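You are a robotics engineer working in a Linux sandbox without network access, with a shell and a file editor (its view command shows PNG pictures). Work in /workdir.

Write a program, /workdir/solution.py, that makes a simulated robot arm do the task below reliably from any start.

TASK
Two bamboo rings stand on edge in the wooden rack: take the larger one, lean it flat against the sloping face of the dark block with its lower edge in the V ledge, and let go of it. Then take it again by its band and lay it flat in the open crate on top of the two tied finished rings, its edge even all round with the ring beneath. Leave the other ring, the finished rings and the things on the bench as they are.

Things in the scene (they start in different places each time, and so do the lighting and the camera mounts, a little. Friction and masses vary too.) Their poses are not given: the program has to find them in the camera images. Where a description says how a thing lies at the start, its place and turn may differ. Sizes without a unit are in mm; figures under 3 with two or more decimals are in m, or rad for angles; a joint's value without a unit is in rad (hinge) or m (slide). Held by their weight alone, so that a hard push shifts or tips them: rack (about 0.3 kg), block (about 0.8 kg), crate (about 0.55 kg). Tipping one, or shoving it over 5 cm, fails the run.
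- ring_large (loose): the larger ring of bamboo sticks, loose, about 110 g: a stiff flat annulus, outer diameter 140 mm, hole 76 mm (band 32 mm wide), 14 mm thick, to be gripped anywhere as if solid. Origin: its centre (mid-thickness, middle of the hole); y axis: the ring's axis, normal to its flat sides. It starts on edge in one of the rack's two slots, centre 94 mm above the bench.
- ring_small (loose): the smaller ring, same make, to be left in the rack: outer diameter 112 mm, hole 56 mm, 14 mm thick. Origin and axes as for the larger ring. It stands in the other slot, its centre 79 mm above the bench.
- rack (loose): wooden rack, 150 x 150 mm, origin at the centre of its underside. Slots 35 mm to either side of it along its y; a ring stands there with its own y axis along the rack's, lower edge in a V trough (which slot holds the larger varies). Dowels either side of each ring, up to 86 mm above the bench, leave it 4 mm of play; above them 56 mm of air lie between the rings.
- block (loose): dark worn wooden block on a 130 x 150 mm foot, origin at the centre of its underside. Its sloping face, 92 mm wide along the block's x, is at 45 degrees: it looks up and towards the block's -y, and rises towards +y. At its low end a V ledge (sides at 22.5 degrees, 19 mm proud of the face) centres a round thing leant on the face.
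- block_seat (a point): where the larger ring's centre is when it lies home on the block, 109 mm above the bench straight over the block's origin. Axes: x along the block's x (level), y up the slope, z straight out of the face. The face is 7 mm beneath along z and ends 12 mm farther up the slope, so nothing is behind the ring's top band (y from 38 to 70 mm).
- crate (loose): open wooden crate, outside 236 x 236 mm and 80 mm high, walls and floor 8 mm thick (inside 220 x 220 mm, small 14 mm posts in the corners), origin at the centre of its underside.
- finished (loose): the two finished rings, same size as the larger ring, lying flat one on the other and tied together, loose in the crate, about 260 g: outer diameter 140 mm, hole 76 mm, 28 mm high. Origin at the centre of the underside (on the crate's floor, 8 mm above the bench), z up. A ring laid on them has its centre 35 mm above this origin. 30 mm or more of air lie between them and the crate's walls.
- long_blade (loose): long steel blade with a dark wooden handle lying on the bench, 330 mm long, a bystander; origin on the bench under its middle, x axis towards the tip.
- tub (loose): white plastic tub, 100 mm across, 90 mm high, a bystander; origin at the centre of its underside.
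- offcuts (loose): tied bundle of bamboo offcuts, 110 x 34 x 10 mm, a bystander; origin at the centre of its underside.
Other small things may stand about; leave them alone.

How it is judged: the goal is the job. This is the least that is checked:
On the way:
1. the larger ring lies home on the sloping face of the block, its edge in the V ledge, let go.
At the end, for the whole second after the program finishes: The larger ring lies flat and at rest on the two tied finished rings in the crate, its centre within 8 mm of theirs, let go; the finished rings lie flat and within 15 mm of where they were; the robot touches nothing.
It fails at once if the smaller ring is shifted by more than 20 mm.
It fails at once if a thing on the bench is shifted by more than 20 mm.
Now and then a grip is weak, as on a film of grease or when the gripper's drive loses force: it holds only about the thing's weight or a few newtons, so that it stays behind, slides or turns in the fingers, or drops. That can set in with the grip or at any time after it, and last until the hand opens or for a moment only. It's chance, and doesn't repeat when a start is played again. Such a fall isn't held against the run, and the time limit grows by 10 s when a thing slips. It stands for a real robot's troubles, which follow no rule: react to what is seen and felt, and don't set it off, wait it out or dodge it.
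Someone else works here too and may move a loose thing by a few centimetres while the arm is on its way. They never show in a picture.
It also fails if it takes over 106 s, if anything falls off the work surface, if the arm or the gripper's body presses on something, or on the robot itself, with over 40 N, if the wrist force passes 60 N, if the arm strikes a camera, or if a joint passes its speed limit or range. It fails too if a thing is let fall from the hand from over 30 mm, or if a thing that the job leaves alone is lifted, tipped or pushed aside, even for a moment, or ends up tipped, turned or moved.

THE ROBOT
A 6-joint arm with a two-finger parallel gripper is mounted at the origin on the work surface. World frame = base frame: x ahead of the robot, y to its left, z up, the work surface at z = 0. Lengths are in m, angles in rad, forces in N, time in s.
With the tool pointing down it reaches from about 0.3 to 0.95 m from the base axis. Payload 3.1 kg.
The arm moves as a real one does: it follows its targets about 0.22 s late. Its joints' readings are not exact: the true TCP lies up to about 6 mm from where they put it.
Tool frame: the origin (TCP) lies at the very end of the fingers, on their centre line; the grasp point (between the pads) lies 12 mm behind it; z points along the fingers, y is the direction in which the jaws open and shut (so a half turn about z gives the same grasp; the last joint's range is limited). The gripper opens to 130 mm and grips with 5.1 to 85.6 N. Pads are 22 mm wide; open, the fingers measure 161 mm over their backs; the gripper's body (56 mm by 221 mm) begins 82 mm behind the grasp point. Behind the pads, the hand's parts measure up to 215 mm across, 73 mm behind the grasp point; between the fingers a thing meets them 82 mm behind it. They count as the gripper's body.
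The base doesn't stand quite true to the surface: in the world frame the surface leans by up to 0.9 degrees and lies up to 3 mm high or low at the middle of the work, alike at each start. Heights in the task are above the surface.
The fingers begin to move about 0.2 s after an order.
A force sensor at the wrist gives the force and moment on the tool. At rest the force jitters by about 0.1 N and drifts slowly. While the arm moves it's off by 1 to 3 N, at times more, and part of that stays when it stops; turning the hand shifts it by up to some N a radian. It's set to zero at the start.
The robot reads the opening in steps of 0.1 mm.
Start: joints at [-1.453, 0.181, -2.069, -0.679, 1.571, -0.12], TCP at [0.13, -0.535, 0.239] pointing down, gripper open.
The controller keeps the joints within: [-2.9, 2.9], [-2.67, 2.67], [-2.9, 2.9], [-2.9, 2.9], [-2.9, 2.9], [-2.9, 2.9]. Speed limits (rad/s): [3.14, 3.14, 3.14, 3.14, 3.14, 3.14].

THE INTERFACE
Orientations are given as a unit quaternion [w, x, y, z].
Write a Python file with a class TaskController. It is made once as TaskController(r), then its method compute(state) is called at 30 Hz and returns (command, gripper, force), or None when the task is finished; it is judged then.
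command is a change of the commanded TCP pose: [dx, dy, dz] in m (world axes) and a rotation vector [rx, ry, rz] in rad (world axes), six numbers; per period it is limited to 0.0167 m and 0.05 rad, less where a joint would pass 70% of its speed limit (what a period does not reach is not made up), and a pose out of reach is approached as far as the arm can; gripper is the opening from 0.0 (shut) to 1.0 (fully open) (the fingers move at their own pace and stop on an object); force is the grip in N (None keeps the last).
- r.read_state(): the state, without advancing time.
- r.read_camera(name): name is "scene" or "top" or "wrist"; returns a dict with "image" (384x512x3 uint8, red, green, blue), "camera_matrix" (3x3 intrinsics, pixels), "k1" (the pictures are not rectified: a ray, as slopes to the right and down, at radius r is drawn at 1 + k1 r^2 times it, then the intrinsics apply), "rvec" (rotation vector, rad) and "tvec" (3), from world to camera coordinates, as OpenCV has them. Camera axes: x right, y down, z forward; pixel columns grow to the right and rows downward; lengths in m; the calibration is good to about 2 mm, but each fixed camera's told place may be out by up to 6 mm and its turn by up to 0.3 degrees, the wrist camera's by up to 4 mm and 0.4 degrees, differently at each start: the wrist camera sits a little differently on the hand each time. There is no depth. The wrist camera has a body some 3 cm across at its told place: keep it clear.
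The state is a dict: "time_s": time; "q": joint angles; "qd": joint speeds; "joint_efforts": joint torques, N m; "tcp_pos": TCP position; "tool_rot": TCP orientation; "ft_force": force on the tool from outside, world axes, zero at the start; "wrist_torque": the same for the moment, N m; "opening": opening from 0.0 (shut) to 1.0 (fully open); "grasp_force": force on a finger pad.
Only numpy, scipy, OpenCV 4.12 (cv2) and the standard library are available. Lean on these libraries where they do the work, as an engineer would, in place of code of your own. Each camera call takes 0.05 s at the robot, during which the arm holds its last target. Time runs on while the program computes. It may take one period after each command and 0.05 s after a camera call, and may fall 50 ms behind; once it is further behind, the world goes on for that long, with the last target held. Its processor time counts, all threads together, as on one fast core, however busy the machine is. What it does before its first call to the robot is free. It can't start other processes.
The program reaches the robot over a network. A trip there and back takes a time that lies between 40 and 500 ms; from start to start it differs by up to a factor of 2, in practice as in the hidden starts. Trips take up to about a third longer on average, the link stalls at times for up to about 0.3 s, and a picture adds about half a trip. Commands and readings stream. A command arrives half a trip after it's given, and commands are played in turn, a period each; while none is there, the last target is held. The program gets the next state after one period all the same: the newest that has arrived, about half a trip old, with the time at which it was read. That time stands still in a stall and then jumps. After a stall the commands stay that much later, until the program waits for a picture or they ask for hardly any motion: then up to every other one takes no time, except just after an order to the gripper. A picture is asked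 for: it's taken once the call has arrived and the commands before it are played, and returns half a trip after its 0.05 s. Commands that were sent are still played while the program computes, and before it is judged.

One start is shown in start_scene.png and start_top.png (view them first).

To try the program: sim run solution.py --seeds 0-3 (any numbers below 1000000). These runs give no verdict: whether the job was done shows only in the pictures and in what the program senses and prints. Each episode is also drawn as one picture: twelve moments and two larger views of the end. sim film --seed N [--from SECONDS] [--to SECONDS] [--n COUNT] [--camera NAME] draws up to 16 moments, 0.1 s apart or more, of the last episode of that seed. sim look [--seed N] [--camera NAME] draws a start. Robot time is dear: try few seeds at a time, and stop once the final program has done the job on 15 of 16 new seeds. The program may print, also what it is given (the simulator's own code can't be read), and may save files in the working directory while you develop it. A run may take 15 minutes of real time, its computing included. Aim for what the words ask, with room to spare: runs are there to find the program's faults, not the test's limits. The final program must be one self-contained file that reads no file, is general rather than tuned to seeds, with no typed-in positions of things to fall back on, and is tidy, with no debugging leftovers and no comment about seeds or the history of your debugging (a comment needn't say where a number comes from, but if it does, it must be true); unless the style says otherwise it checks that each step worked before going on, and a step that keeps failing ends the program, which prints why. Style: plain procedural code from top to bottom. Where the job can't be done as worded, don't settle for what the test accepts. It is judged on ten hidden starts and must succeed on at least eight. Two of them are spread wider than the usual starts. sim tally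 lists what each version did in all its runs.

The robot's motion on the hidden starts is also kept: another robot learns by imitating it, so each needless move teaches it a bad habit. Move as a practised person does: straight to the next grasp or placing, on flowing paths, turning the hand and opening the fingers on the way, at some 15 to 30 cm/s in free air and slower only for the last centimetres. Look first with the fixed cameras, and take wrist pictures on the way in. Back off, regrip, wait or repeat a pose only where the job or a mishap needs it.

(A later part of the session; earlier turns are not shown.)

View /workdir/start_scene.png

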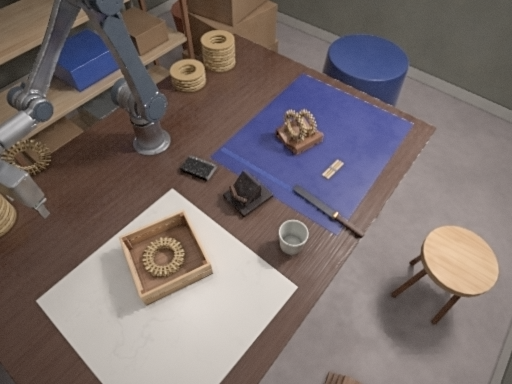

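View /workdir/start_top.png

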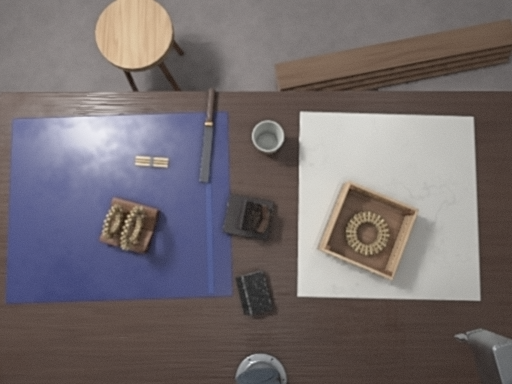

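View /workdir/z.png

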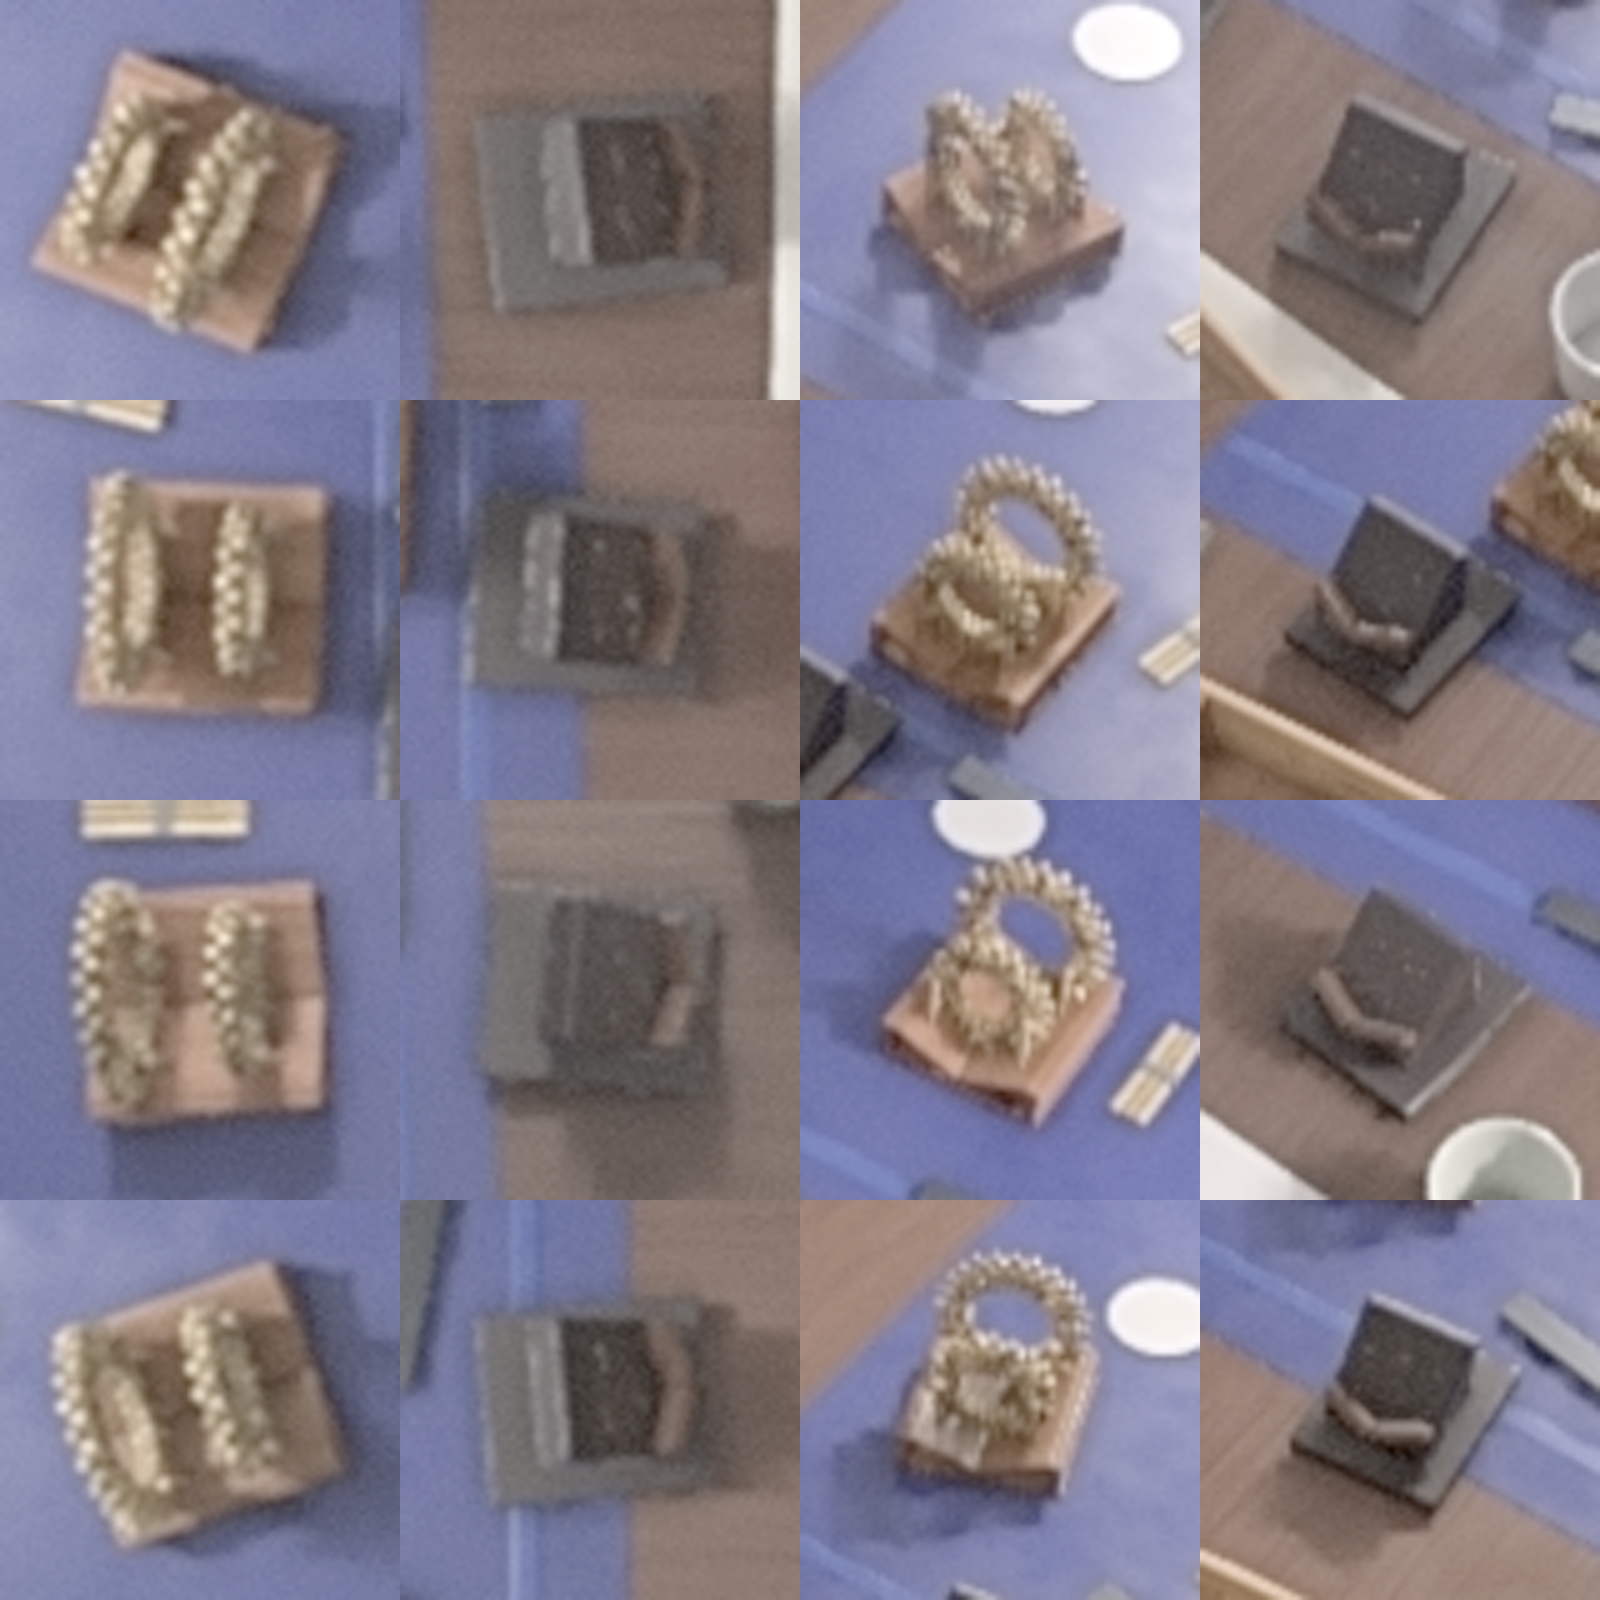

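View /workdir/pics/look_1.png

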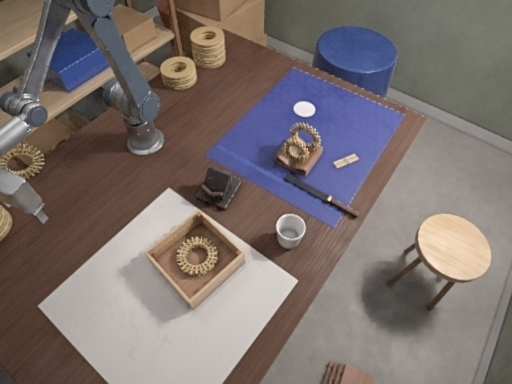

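```bash
cd /workdir; cat > dev/px.py <<'E'
import pickle,cv2,numpy as np
def w(c,u,v,z):
    n=cv2.undistortPoints(np.array([[[u,v]]],float),np.array(c['camera_matrix']),np.array([c['k1'],0,0,0]))[0,0]
    R=cv2.Rodrigues(np.array(c['rvec']))[0];o=-R.T@c['tvec'];d=R.T@[*n,1];return (o+d*(z-o[2])/d[2]).round(3)
for h,pts in {'5182eb':[(163,222),(265,200),(356,209)],'7b7e92':[(172,578-384),(235,602-384),(318,583-384)],'a8d70c':[(153,960-768),(255,960-768),(379,959-768)],'f04a5b':[(153,1390-1152),(235,1340-1152),(336,1333-1152)]}.items():
    c=pickle.load(open(f'data/cap_{h}.pkl','rb'))['top'];print(h,[w(c,*p,z) for p,z in zip(pts,(.03,.01,.036))])
E
python3 dev/px.py
```

```text
5182eb [array([0.498, 0.316, 0.03 ]), array([ 0.568, -0.013,  0.01 ]), array([ 0.535, -0.304,  0.036])]
7b7e92 [array([0.583, 0.293, 0.03 ]), array([0.508, 0.085, 0.01 ]), array([ 0.573, -0.189,  0.036])]
a8d70c [array([0.594, 0.37 , 0.03 ]), array([0.59 , 0.033, 0.01 ]), array([ 0.582, -0.375,  0.036])]
f04a5b [array([0.412, 0.378, 0.03 ]), array([0.585, 0.114, 0.01 ]), array([ 0.613, -0.219,  0.036])]
```

```bash
cd /workdir; cat > dev/survey.py <<'E'
import numpy as np, pickle
from scipy.spatial.transform import Rotation as Ro
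S={0.0149:(0,(.498,.316),(.568,-.013),(.535,-.304)),0.0018:(2,(.583,.293),(.508,.085),(.573,-.189)),0.0357:(1,(.594,.37),(.59,.033),(.582,-.375)),0.024:(3,(.412,.378),(.585,.114),(.613,-.219))}
D=Ro.from_matrix(np.diag([1.,-1,-1]))
class TaskController:
    def __init__(s,r): s.r=r; s.g=s.run(); next(s.g); s.log=[]
    def compute(s,st):
        try: return s.g.send(st)
        except StopIteration: return None
    def run(s):
        st=yield
        top=s.r.read_camera('top'); k=min(S,key=lambda k:abs(k-top['tvec'][0])); seed,rk,bl,cr=S[k]
        pics=[]
        p=st['tcp_pos'].copy();R=Ro.from_quat(st['tool_rot'],scalar_first=True)
        def V(c,z,tilt,d,yaw=0,op=1.,pit=0):
            Rr=Ro.from_euler('z',yaw,degrees=True)*Ro.from_euler('x',tilt,degrees=True)*Ro.from_euler('y',pit,degrees=True)*D
            return np.array([*c,z])-Rr.apply([0,0,d]),Rr,op
        views=[V(cr,.036,0,.18),V(cr,.036,0,.09,0,.4),V(bl,.109,45,.13,0,.5),V(bl,.109,20,.12,30),V(bl,.109,0,.12,0,1,15),V(bl,.109,-45,.2,0,.11),V(rk,.1,0,.16,0,.4),V(rk,.1,0,.11,0,.4),V(rk,.1,35,.16,0),V(rk,.1,-25,.16,0,0)]
        for P,Q,op in views:
            rv=(Q*R.inv()).as_rotvec();dp=P-p
            n=int(30*max(np.linalg.norm(dp)/.25,np.linalg.norm(rv)/.8,.6))
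            u=np.linspace(0,1,n+1);u=3*u*u-2*u**3
            for du in np.diff(u):
                c=np.r_[dp*du,rv*du]; st=yield (c,op,20); s.log.append((c,op,st))
            p,R=P,Q
            a=s.r.read_camera('wrist');a['state']=s.r.read_state();a['cmd']=(p,R.as_matrix());pics.append(a)
            if len(pics) in(1,4):
                for i in range(12): st=yield (np.zeros(6),op,20); s.log.append((np.zeros(6),op,st))
                a=s.r.read_camera('wrist');a['state']=s.r.read_state();a['cmd']=(p,R.as_matrix());pics.append(a)
            print(np.round(st['time_s'],2),np.round(a['state']['time_s'],2),(a['state']['tcp_pos']-p).round(4),a['state']['q'].round(2),a['state']['ft_force'].round(1))
        pickle.dump((pics,s.log),open(f'/workdir/data/survey_{seed}.pkl','wb'))
E
sim run dev/survey.py --seeds 1-2; python3 - <<'E'
import pickle,cv2,numpy as np
for s in(1,2):
    p,_=pickle.load(open(f'data/survey_{s}.pkl','rb'))
    im=[a['image'] for a in p]
    cv2.imwrite(f's{s}.png',np.vstack([np.hstack(im[i:i+3]) for i in(0,3,6,9)])[...,::-1])
E
```

View /workdir/s1.png

View /workdir/s2.png

```text
seed 1: ran (21.12 s)
  peaks (forces smoothed over 0.04 s; joint_speed as a share of its limit): {'wrist_N': 2.3, 'joint_speed': 0.39}
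  printed:
    3.48 4.18 [ 0.0007 -0.0013  0.0027] [-0.67  0.47 -1.7  -0.61  1.57 -0.67] [ 0.9  3.8 -0.1]
    4.77 5.46 [ 0.0016 -0.0008  0.0065] [-0.67  0.59 -1.8  -0.82  1.57 -0.67] [ 1.   3.6 -0.3]
    7.83 8.54 [ 0.0014 -0.0006  0.0027] [-0.48  0.4  -1.84 -0.25  2.25 -0.63] [0.9 1.8 0.2]
    9.37 10.06 [-0.0005  0.0006  0.0011] [-0.22  0.37 -1.75 -0.3   1.84 -0.77] [0.9 4.5 0.7]
    10.88 11.56 [0.0022 0.0003 0.0051] [-0.05  0.4  -1.64 -0.23  1.57 -0.07] [ 1.5  3.8 -0.4]
    12.57 13.28 [ 0.001  -0.0014  0.0019] [ 0.43  0.43 -1.64 -0.12  0.89  0.56] [ 1.2  5.5 -1.5]
    14.22 14.9 [ 0.0023 -0.0046  0.004 ] [ 0.46  0.43 -1.61 -0.47  1.55  0.46] [1.1 3.5 0.2]
    15.52 16.2 [ 0.0013 -0.0002  0.0045] [ 0.46  0.48 -1.69 -0.61  1.57  0.46] [ 0.7  3.7 -0. ]
    16.94 17.62 [ 0.0026 -0.0011 -0.0009] [ 0.13  0.4  -2.   -0.92  2.15  0.16] [0.7 1.8 0.2]
    18.93 19.62 [-0.0007 -0.0002  0.0029] [ 0.65  0.63 -1.23 -0.03  1.24  0.7 ] [ 0.6  4.8 -0.5]
seed 2: ran (18.97 s)
  peaks (forces smoothed over 0.04 s; joint_speed as a share of its limit): {'wrist_N': 2.26, 'joint_speed': 0.4}
  printed:
    3.52 4.03 [ 0.0014 -0.0006  0.0027] [-0.43  0.31 -1.96 -0.71  1.57 -0.43] [-0.1  1.1  0.1]
    4.64 5.17 [ 0.0013 -0.0024  0.0087] [-0.43  0.46 -2.06 -0.95  1.57 -0.43] [-0.6  0.5 -0.8]
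    7.08 7.61 [ 0.0014 -0.0009  0.0027] [-0.47  0.24 -2.11 -0.36  2.26 -0.61] [-0.3  0.8  0.6]
    8.44 8.97 [-0.0012 -0.0006  0.0006] [-0.17  0.21 -1.99 -0.4   1.86 -0.71] [-0.7  1.7  0.1]
    9.77 10.29 [ 0.002  -0.0004  0.0047] [ 0.02  0.26 -1.86 -0.31  1.59  0.  ] [ 0.1  1.2 -0.3]
    11.28 11.81 [ 0.0009 -0.0028  0.0009] [ 0.55  0.35 -1.71 -0.03  0.95  0.7 ] [-0.4  1.8 -0.3]
    12.76 13.3 [ 0.0006 -0.0036  0.0038] [ 0.37  0.34 -1.75 -0.52  1.55  0.37] [-0.2  1.5  0.4]
    13.92 14.42 [ 0.0013 -0.0004  0.0058] [ 0.36  0.4  -1.83 -0.67  1.57  0.36] [-0.   1.  -0.2]
    15.17 15.7 [ 0.0025  0.0009 -0.0006] [ 0.    0.33 -2.04 -0.81  2.15  0.01] [-0.1  0.1  0.8]
    16.99 17.52 [-0.0014 -0.0015  0.0019] [ 0.58  0.51 -1.46 -0.17  1.23  0.62] [-0.4  2.1 -0.4]
seed 1 drawn, picture: /workdir/pics/film_6_1.png
seed 2 drawn, picture: /workdir/pics/film_6_2.png
2 run
```

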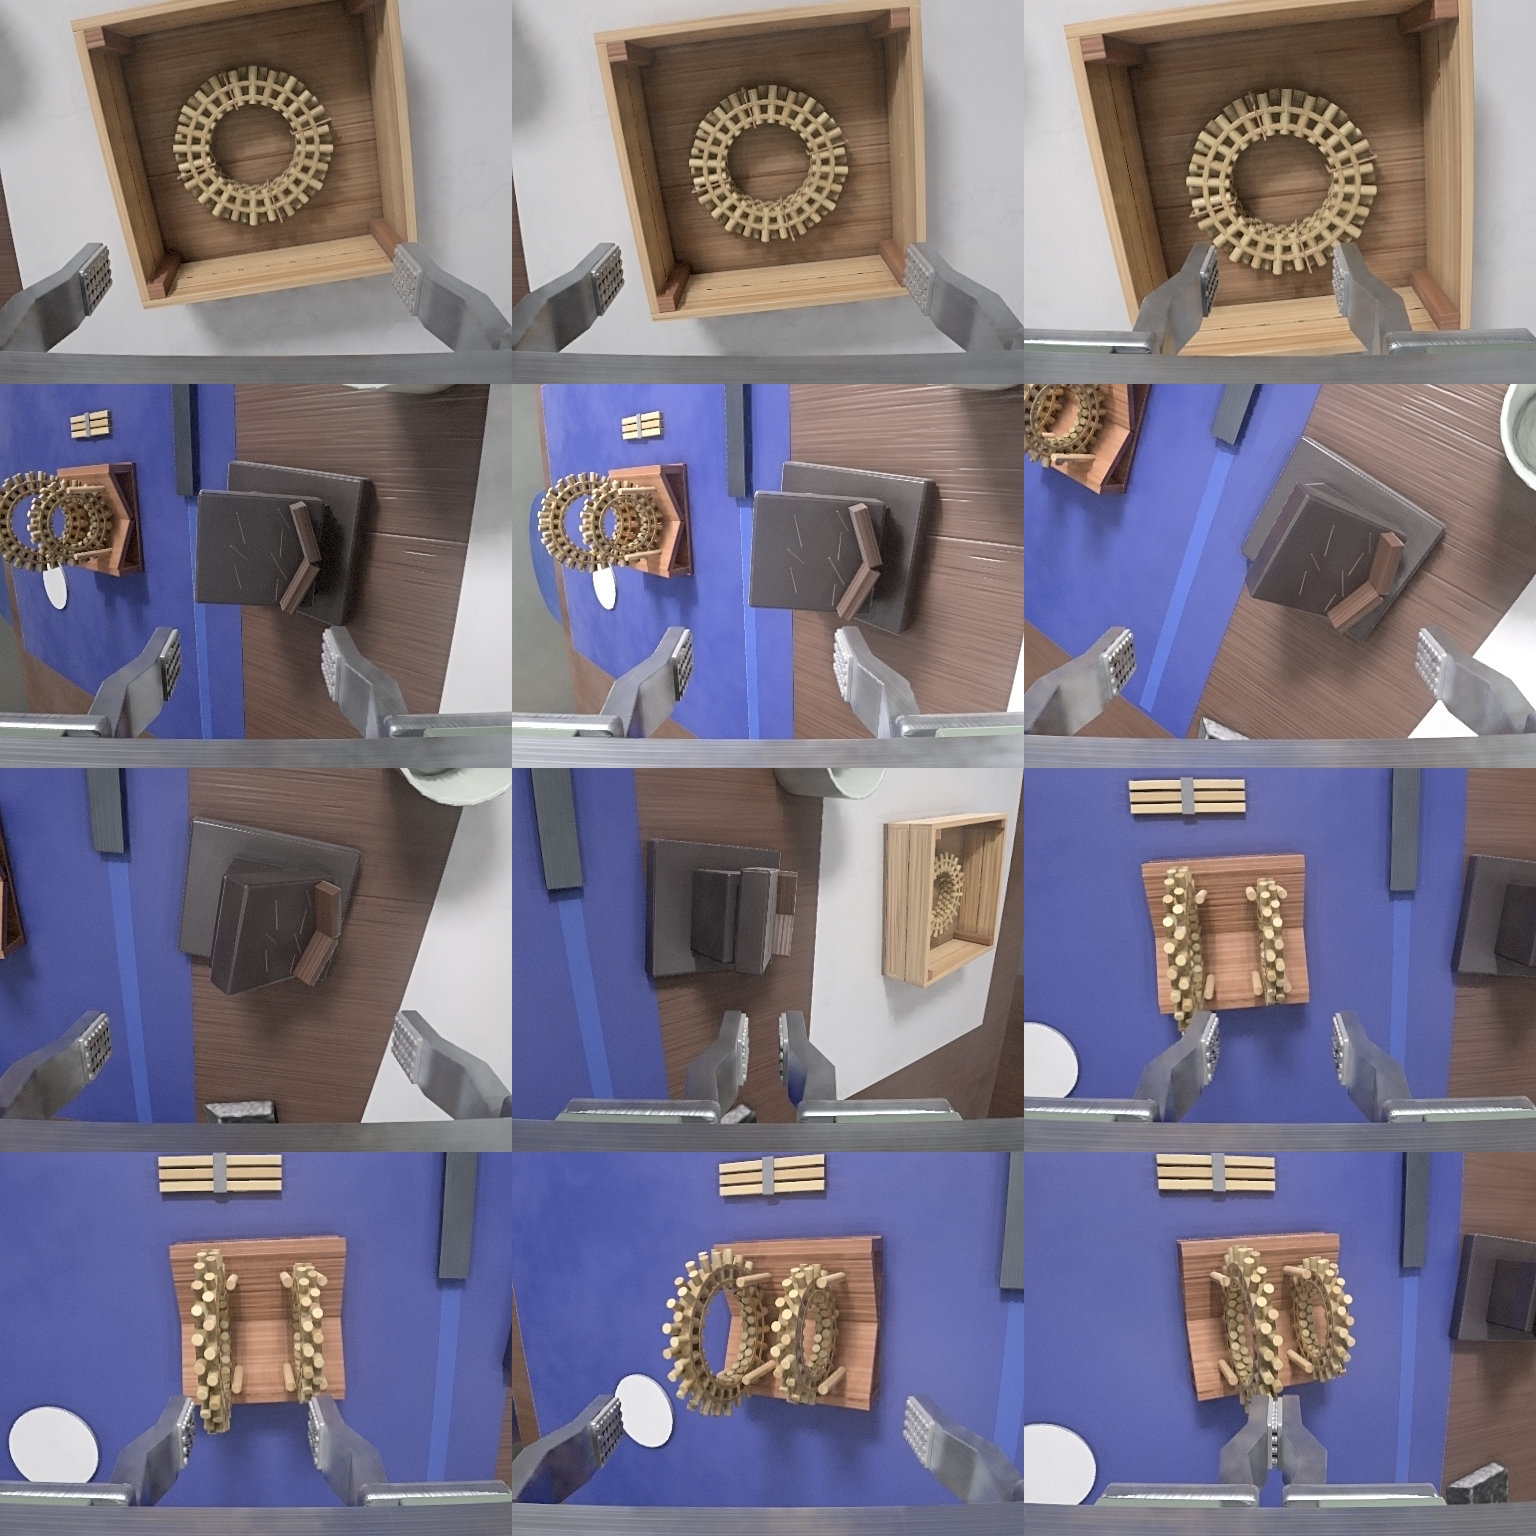

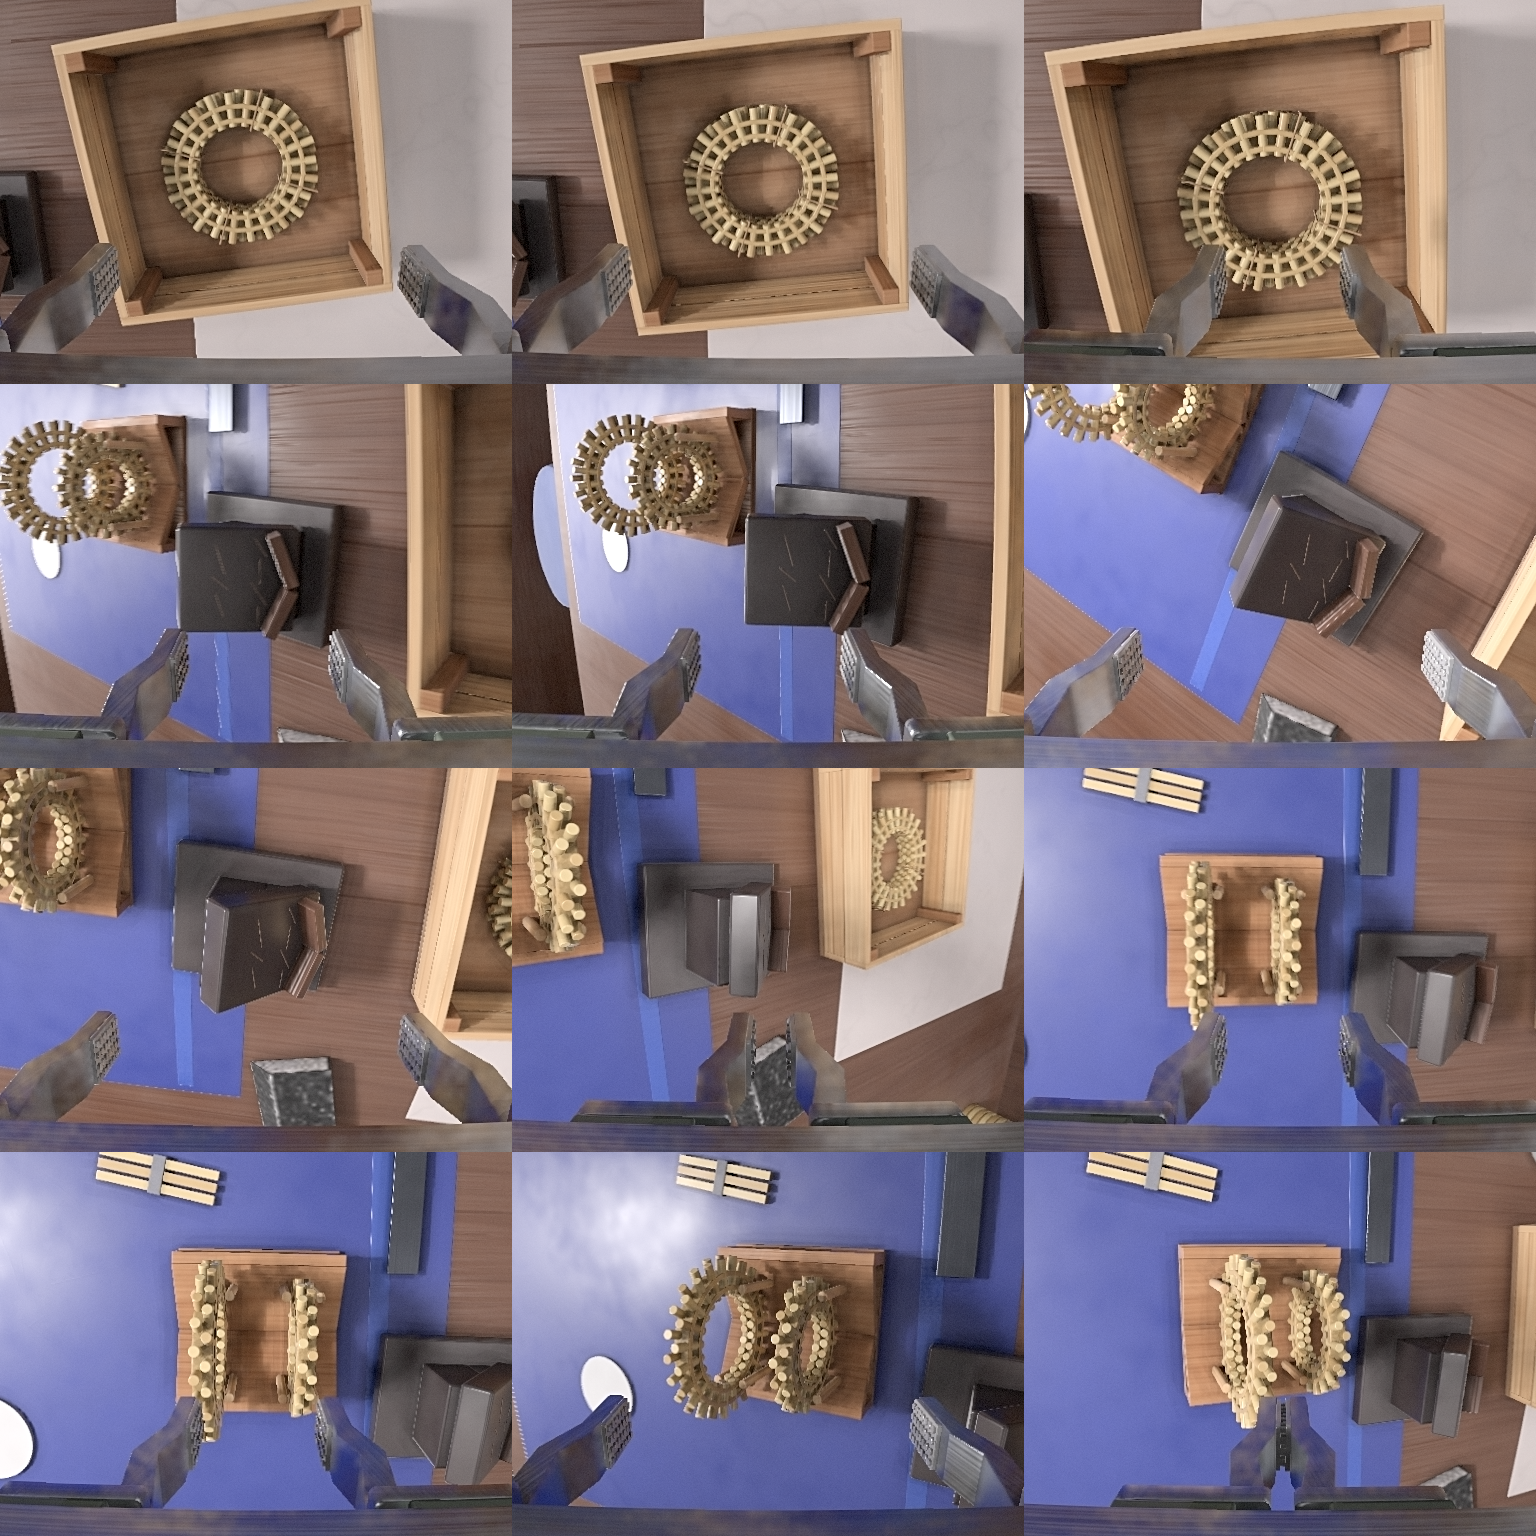

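```bash
cd /workdir; cat > dev/kin.py <<'E'
import pickle,cv2,numpy as np
from scipy.spatial.transform import Rotation as Ro
from scipy.optimize import least_squares
np.set_printoptions(precision=4,suppress=True,linewidth=160)
Q=[];P=[];RR=[]
for s in(1,2):
    pics,log=pickle.load(open(f'data/survey_{s}.pkl','rb'))
    for c,op,st in log[::4]: Q.append(st['q']);P.append(st['tcp_pos']);RR.append(Ro.from_quat(st['tool_rot'],scalar_first=True).as_matrix())
    for a in pics:
        R=cv2.Rodrigues(np.array(a['rvec']))[0];st=a['state'];Rt=Ro.from_quat(st['tool_rot'],scalar_first=True).as_matrix()
        print(Rt.T@(-R.T@a['tvec']-st['tcp_pos']),Ro.from_matrix(Rt.T@R.T).as_rotvec(),st['tcp_pos']-a['cmd'][0],np.degrees(Ro.from_matrix(Rt@a['cmd'][1].T).as_rotvec()),st['opening'],list(a.keys()) if 0 else '')
    if s==2:
        p=np.array([0.12816464,-0.5341216,0.23580258])
        for i,(c,op,st) in enumerate(log[:140]):
            p=p+c[:3]
            if i%3==0: print(i,round(st['time_s'],3),p,st['tcp_pos'],st['ft_force'].round(1),round(st['opening'],3),op)
Q=np.array(Q);P=np.array(P);RR=np.array(RR)
def fk(x,q,sg):
    R=Ro.from_rotvec(np.outer(q[:,0],[0,0,1]));p=R.apply([x[0],x[1],x[2]])
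    R=R*Ro.from_rotvec(np.outer(q[:,1],[0,sg[0],0]));p+=R.apply([x[3],0,x[4]])
    R=R*Ro.from_rotvec(np.outer(q[:,2],[0,sg[1],0]));p+=R.apply([x[5],0,x[6]])
    R=R*Ro.from_rotvec(np.outer(q[:,3],[0,sg[2],0]));p+=R.apply([x[7],0,x[8]])
    return p,R
for sg in([1,-1,1],):
    def f(x):
        p,R=fk(x,Q,sg); return (p+RR[:,:,2]*x[9]-P).ravel()
    r=least_squares(f,np.ones(10)*.1);print(r.x,np.abs(r.fun).max())
E
python3 dev/kin.py
python3 - <<'E'
import pickle,cv2,numpy as np
out=[]
for s,i in((1,2),(1,3),(1,10),(2,2),(2,3),(2,10)):
    p,_=pickle.load(open(f'/workdir/data/survey_{s}.pkl','rb'))
    im=cv2.GaussianBlur(p[i]['image'].astype('f4'),(0,0),1)+4
    r,g,b=np.log(im).transpose(2,0,1)
    y=g-b; x=r-g
    out.append(np.hstack([p[i]['image'][...,::-1],cv2.cvtColor(np.clip((y-1.5*x)*400+128,0,255).astype('u1'),8),cv2.applyColorMap(np.clip(cv2.cvtColor(im/255,cv2.COLOR_RGB2HSV)[...,0]*4,0,255).astype('u1'),cv2.COLORMAP_JET)]))
cv2.imwrite('/workdir/m.png',cv2.resize(np.vstack(out),None,fx=.8,fy=.8,interpolation=cv2.INTER_AREA))
E
```

View /workdir/m.png

View /workdir/pics/film_6_2.png

```text
[ 0.0647  0.0088 -0.1793] [-0.2106 -0.2211  1.6055] [-0.0007 -0.0004  0.003 ] [ 0.1312 -0.4713 -0.2497] 1.000230096640589 
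[ 0.0811  0.0008 -0.1776] [-0.2176 -0.2161  1.5593] [ 0.0007 -0.0013  0.0027] [-0.1449 -0.2125  0.0929] 1.000230096640589 
[ 0.0819  0.0009 -0.2002] [-0.2191 -0.2166  1.5587] [ 0.0016 -0.0008  0.0065] [ 0.0518 -0.3146  0.0961] 0.4004448535051388 
[ 0.0815  0.0111 -0.1895] [-0.2692 -0.1666  1.5639] [ 0.0016 -0.0026  0.0014] [-0.4192 -0.3286 -0.0883] 0.5001150483202945 
[ 0.081   0.0013 -0.1784] [-0.2166 -0.2152  1.5601] [ 0.0014 -0.0006  0.0027] [ 0.0818 -0.3367 -0.2379] 0.5001150483202945 
[ 0.0664  0.0227 -0.1779] [-0.1276 -0.2444  1.6181] [-0.0005  0.0006  0.0011] [ 0.9703  0.0764 -0.6366] 1.000230096640589 
[ 0.0755  0.0079 -0.1786] [-0.1726 -0.2184  1.4624] [0.0022 0.0003 0.0051] [ 0.9745 -1.0117  0.6315] 1.000230096640589 
[ 0.091   0.0251 -0.1589] [-0.1745 -0.3159  1.5283] [ 0.001  -0.0014  0.0019] [0.9404 0.1108 0.2624] 0.11025464028225189 
[ 0.0812  0.0073 -0.1744] [-0.2914 -0.1427  1.5721] [ 0.0023 -0.0046  0.004 ] [-0.9992 -0.5389  0.0822] 0.3995628163828808 
[ 0.0815  0.0004 -0.1898] [-0.2187 -0.2164  1.5587] [ 0.0013 -0.0002  0.0045] [ 0.0767 -0.3777  0.1085] 0.3995628163828808 
[ 0.0828 -0.0319 -0.1613] [-0.3171 -0.1272  1.5744] [ 0.0026 -0.0011 -0.0009] [-1.3252 -0.1986 -0.2684] 1.000230096640589 
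[ 0.0826  0.0247 -0.1702] [-0.158  -0.2831  1.5486] [-0.0007 -0.0002  0.0029] [ 1.1639 -0.2573  0.1359] 0.0035281484890320606 
[ 0.0697  0.0108 -0.1788] [-0.2121 -0.2202  1.5907] [-0.0013 -0.0016  0.003 ] [ 0.1513 -0.4544 -0.3221] 1.000230096640589 
[ 0.0813  0.0004 -0.1776] [-0.2176 -0.216   1.5587] [ 0.0014 -0.0006  0.0027] [ 0.0844 -0.391   0.0706] 1.000230096640589 
[ 0.0821 -0.     -0.1981] [-0.2131 -0.2168  1.5578] [ 0.0013 -0.0024  0.0087] [-0.1397 -0.1955  0.0256] 0.4004448535051388 
[ 0.089   0.0068 -0.1849] [-0.2916 -0.145   1.5687] [ 0.0033 -0.0032 -0.0004] [-1.2307 -0.3662  0.1975] 0.5001150483202945 
[ 0.0814  0.0004 -0.1776] [-0.2177 -0.216   1.5587] [ 0.0014 -0.0009  0.0027] [ 0.0816 -0.3398 -0.2623] 0.5001150483202945 
[ 0.0671  0.0221 -0.1786] [-0.1326 -0.2419  1.6155] [-0.0012 -0.0006  0.0006] [ 1.3477  0.2145 -1.0802] 1.000230096640589 
[ 0.0759  0.0073 -0.1784] [-0.176  -0.2185  1.4686] [ 0.002  -0.0004  0.0047] [ 1.2748 -1.0895  0.8916] 1.000230096640589 
[ 0.0906  0.0233 -0.1608] [-0.1798 -0.3057  1.5325] [ 0.0009 -0.0028  0.0009] [1.6076 0.4184 0.0937] 0.11025464028225189 
[ 0.0733 -0.0078 -0.1742] [-0.2912 -0.1489  1.571 ] [ 0.0006 -0.0036  0.0038] [-1.3886 -0.4652  0.1349] 0.4004448535051388 
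[ 0.0815  0.0003 -0.1887] [-0.218  -0.2162  1.5587] [ 0.0013 -0.0004  0.0058] [ 0.0644 -0.3417  0.1164] 0.3995628163828808 
[ 0.0821 -0.028  -0.1625] [-0.3076 -0.1429  1.574 ] [ 0.0025  0.0009 -0.0006] [-1.8359 -0.2231 -0.265 ] 1.000230096640589 
[ 0.0825  0.0226 -0.1709] [-0.165  -0.2758  1.5497] [-0.0014 -0.0015  0.0019] [ 1.6269 -0.1387  0.038 ] 0.0035281484890320606 
0 0.383 [ 0.1285 -0.5339  0.2358] [ 0.1282 -0.5342  0.2358] [-0.1 -0.1  0. ] 1.0 1.0
3 0.475 [ 0.1327 -0.5306  0.2356] [ 0.1282 -0.5342  0.2358] [0. 0. 0.] 1.0 1.0
6 0.575 [ 0.1417 -0.5236  0.2352] [ 0.1282 -0.5342  0.2358] [-0.  0.  0.] 1.0 1.0
9 0.683 [ 0.1549 -0.5134  0.2346] [ 0.1282 -0.5342  0.2358] [0. 0. 0.] 1.0 1.0
12 0.783 [ 0.1719 -0.5002  0.2339] [ 0.1282 -0.5342  0.2358] [ 0.  -0.1 -0. ] 1.0 1.0
15 0.883 [ 0.1922 -0.4845  0.233 ] [ 0.1296 -0.5338  0.2365] [-0.2 -0.5 -0.1] 1.0 1.0
18 0.983 [ 0.2152 -0.4666  0.2319] [ 0.1346 -0.5312  0.2379] [-0.9 -0.5  1.1] 1.0 1.0
21 1.083 [ 0.2406 -0.4469  0.2308] [ 0.1432 -0.5245  0.2377] [-0.4 -1.1 -0.2] 1.0 1.0
24 1.183 [ 0.2677 -0.4258  0.2296] [ 0.1557 -0.5148  0.2373] [-1.4 -1.2 -0.5] 1.0 1.0
27 1.283 [ 0.2963 -0.4037  0.2283] [ 0.1719 -0.5026  0.2367] [-0.5 -1.7 -0.1] 1.0 1.0
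30 1.383 [ 0.3257 -0.3808  0.227 ] [ 0.1913 -0.488   0.236 ] [-0.4 -0.9 -1.4] 1.0 1.0
33 1.475 [ 0.3556 -0.3577  0.2257] [ 0.2115 -0.4726  0.2351] [ 0.4  0.  -1.5] 1.0 1.0
36 1.583 [ 0.3853 -0.3346  0.2244] [ 0.2381 -0.4524  0.234 ] [-0.3  1.4 -0.1] 1.0 1.0
39 1.683 [ 0.4145 -0.312   0.2231] [ 0.2646 -0.4322  0.2329] [ 0.1 -0.2 -0.8] 1.0 1.0
42 1.783 [ 0.4427 -0.2901  0.2218] [ 0.2926 -0.4108  0.2316] [ 0.1  0.5 -0.8] 1.0 1.0
45 1.883 [ 0.4693 -0.2695  0.2206] [ 0.3214 -0.3886  0.2312] [0.2 0.4 1.3] 1.0 1.0
48 1.983 [ 0.4939 -0.2503  0.2195] [ 0.3499 -0.3647  0.2292] [-1.3  1.5 -0.9] 1.0 1.0
51 2.067 [ 0.5161 -0.2331  0.2185] [ 0.3735 -0.3452  0.2275] [ 1.   0.2 -1.1] 1.0 1.0
54 2.183 [ 0.5353 -0.2182  0.2177] [ 0.4066 -0.3193  0.2262] [ 0.8  3.1 -0.3] 1.0 1.0
57 2.283 [ 0.5511 -0.206   0.217 ] [ 0.4342 -0.2977  0.225 ] [ 1.6  0.5 -0.4] 1.0 1.0
60 2.383 [ 0.5629 -0.1968  0.2164] [ 0.4614 -0.2766  0.2243] [-1.4  0.7 -0.1] 1.0 1.0
63 2.475 [ 0.5704 -0.191   0.2161] [ 0.4847 -0.2585  0.2237] [-0.7  0.7  0. ] 1.0 1.0
66 2.583 [ 0.573 -0.189  0.216] [ 0.5091 -0.239   0.2226] [0.1 1.8 0.3] 1.0 1.0
69 3.225 [ 0.573 -0.189  0.216] [ 0.5733 -0.1899  0.2188] [-0.1  1.   0. ] 1.0 1.0
72 3.325 [ 0.573 -0.189  0.216] [ 0.5739 -0.1897  0.2188] [-0.1  1.   0.2] 1.0 1.0
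75 3.425 [ 0.573 -0.189  0.216] [ 0.5741 -0.1897  0.2187] [-0.1  1.   0.1] 1.0 1.0
78 3.525 [ 0.573 -0.189  0.216] [ 0.5743 -0.1896  0.2187] [-0.1  1.1  0. ] 1.0 1.0
81 4.142 [ 0.573  -0.189   0.2093] [ 0.5743 -0.1896  0.2187] [-0.2  1.   0.2] 1.0 0.4
84 4.242 [ 0.573  -0.189   0.1927] [ 0.5743 -0.1897  0.2187] [-0.2  1.   0.2] 1.0 0.4
87 4.35 [ 0.573 -0.189  0.171] [ 0.5743 -0.1898  0.2187] [-0.2  1.1  0.2] 1.0 0.4
90 4.45 [ 0.573  -0.189   0.1493] [ 0.5742 -0.19    0.2187] [-0.1  1.2  0.6] 1.0 0.4
93 4.55 [ 0.573  -0.189   0.1327] [ 0.575  -0.1904  0.2173] [-0.   1.2  0.9] 1.0 0.4
96 4.642 [ 0.573 -0.189  0.126] [ 0.5759 -0.1906  0.2109] [0.1 0.8 1.8] 0.875 0.4
99 5.267 [ 0.5711 -0.1836  0.1282] [ 0.5745 -0.1908  0.1315] [-0.2  1.2 -0.1] 0.4 0.5
102 5.367 [ 0.5658 -0.1688  0.1343] [ 0.5745 -0.1903  0.1302] [-0.5  1.4 -0.2] 0.4 0.5
105 5.475 [ 0.5581 -0.1473  0.1432] [ 0.5746 -0.1899  0.1295] [-0.3  1.1  0.1] 0.4 0.5
108 5.558 [ 0.5488 -0.1213  0.1539] [ 0.5745 -0.1897  0.1292] [-0.5  1.3  0.2] 0.4 0.5
111 5.675 [ 0.5388 -0.0933  0.1654] [ 0.5745 -0.1878  0.1289] [ 0.6  0.3 -0.4] 0.4 0.5
114 5.758 [ 0.529  -0.0656  0.1768] [ 0.5725 -0.1818  0.13  ] [ 0.5  0.4 -0.1] 0.469 0.5
117 5.875 [ 0.5201 -0.0408  0.187 ] [ 0.5678 -0.168   0.1354] [ 0.6 -0.6  0.1] 0.497 0.5
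120 5.967 [ 0.5131 -0.0213  0.195 ] [ 0.5619 -0.1515  0.1419] [-1.   1.3 -0. ] 0.499 0.5
123 6.067 [ 0.5089 -0.0094  0.1999] [ 0.5538 -0.1287  0.1509] [-1.4  0.8  1.3] 0.5 0.5
126 6.717 [ 0.508  -0.0069  0.2009] [ 0.5109 -0.0093  0.2012] [ 0.2  1.  -0.2] 0.5 0.5
129 6.808 [ 0.508  -0.0069  0.2009] [ 0.5102 -0.0078  0.2024] [0.3 0.7 0.7] 0.5 0.5
132 6.908 [ 0.508  -0.0069  0.2009] [ 0.5098 -0.0074  0.203 ] [-0.4  0.7  0.6] 0.5 0.5
135 7.017 [ 0.508  -0.0069  0.2009] [ 0.5096 -0.0074  0.2034] [-0.2  0.6  0.6] 0.5 0.5
138 7.642 [ 0.5081 -0.0067  0.201 ] [ 0.5094 -0.0078  0.2036] [-0.3  0.7  0.5] 0.5 1.0
[-0.      0.0659  0.2408  0.      0.4694  0.      0.3491 -0.      0.19    0.2446] 3.608224830031759e-16
```

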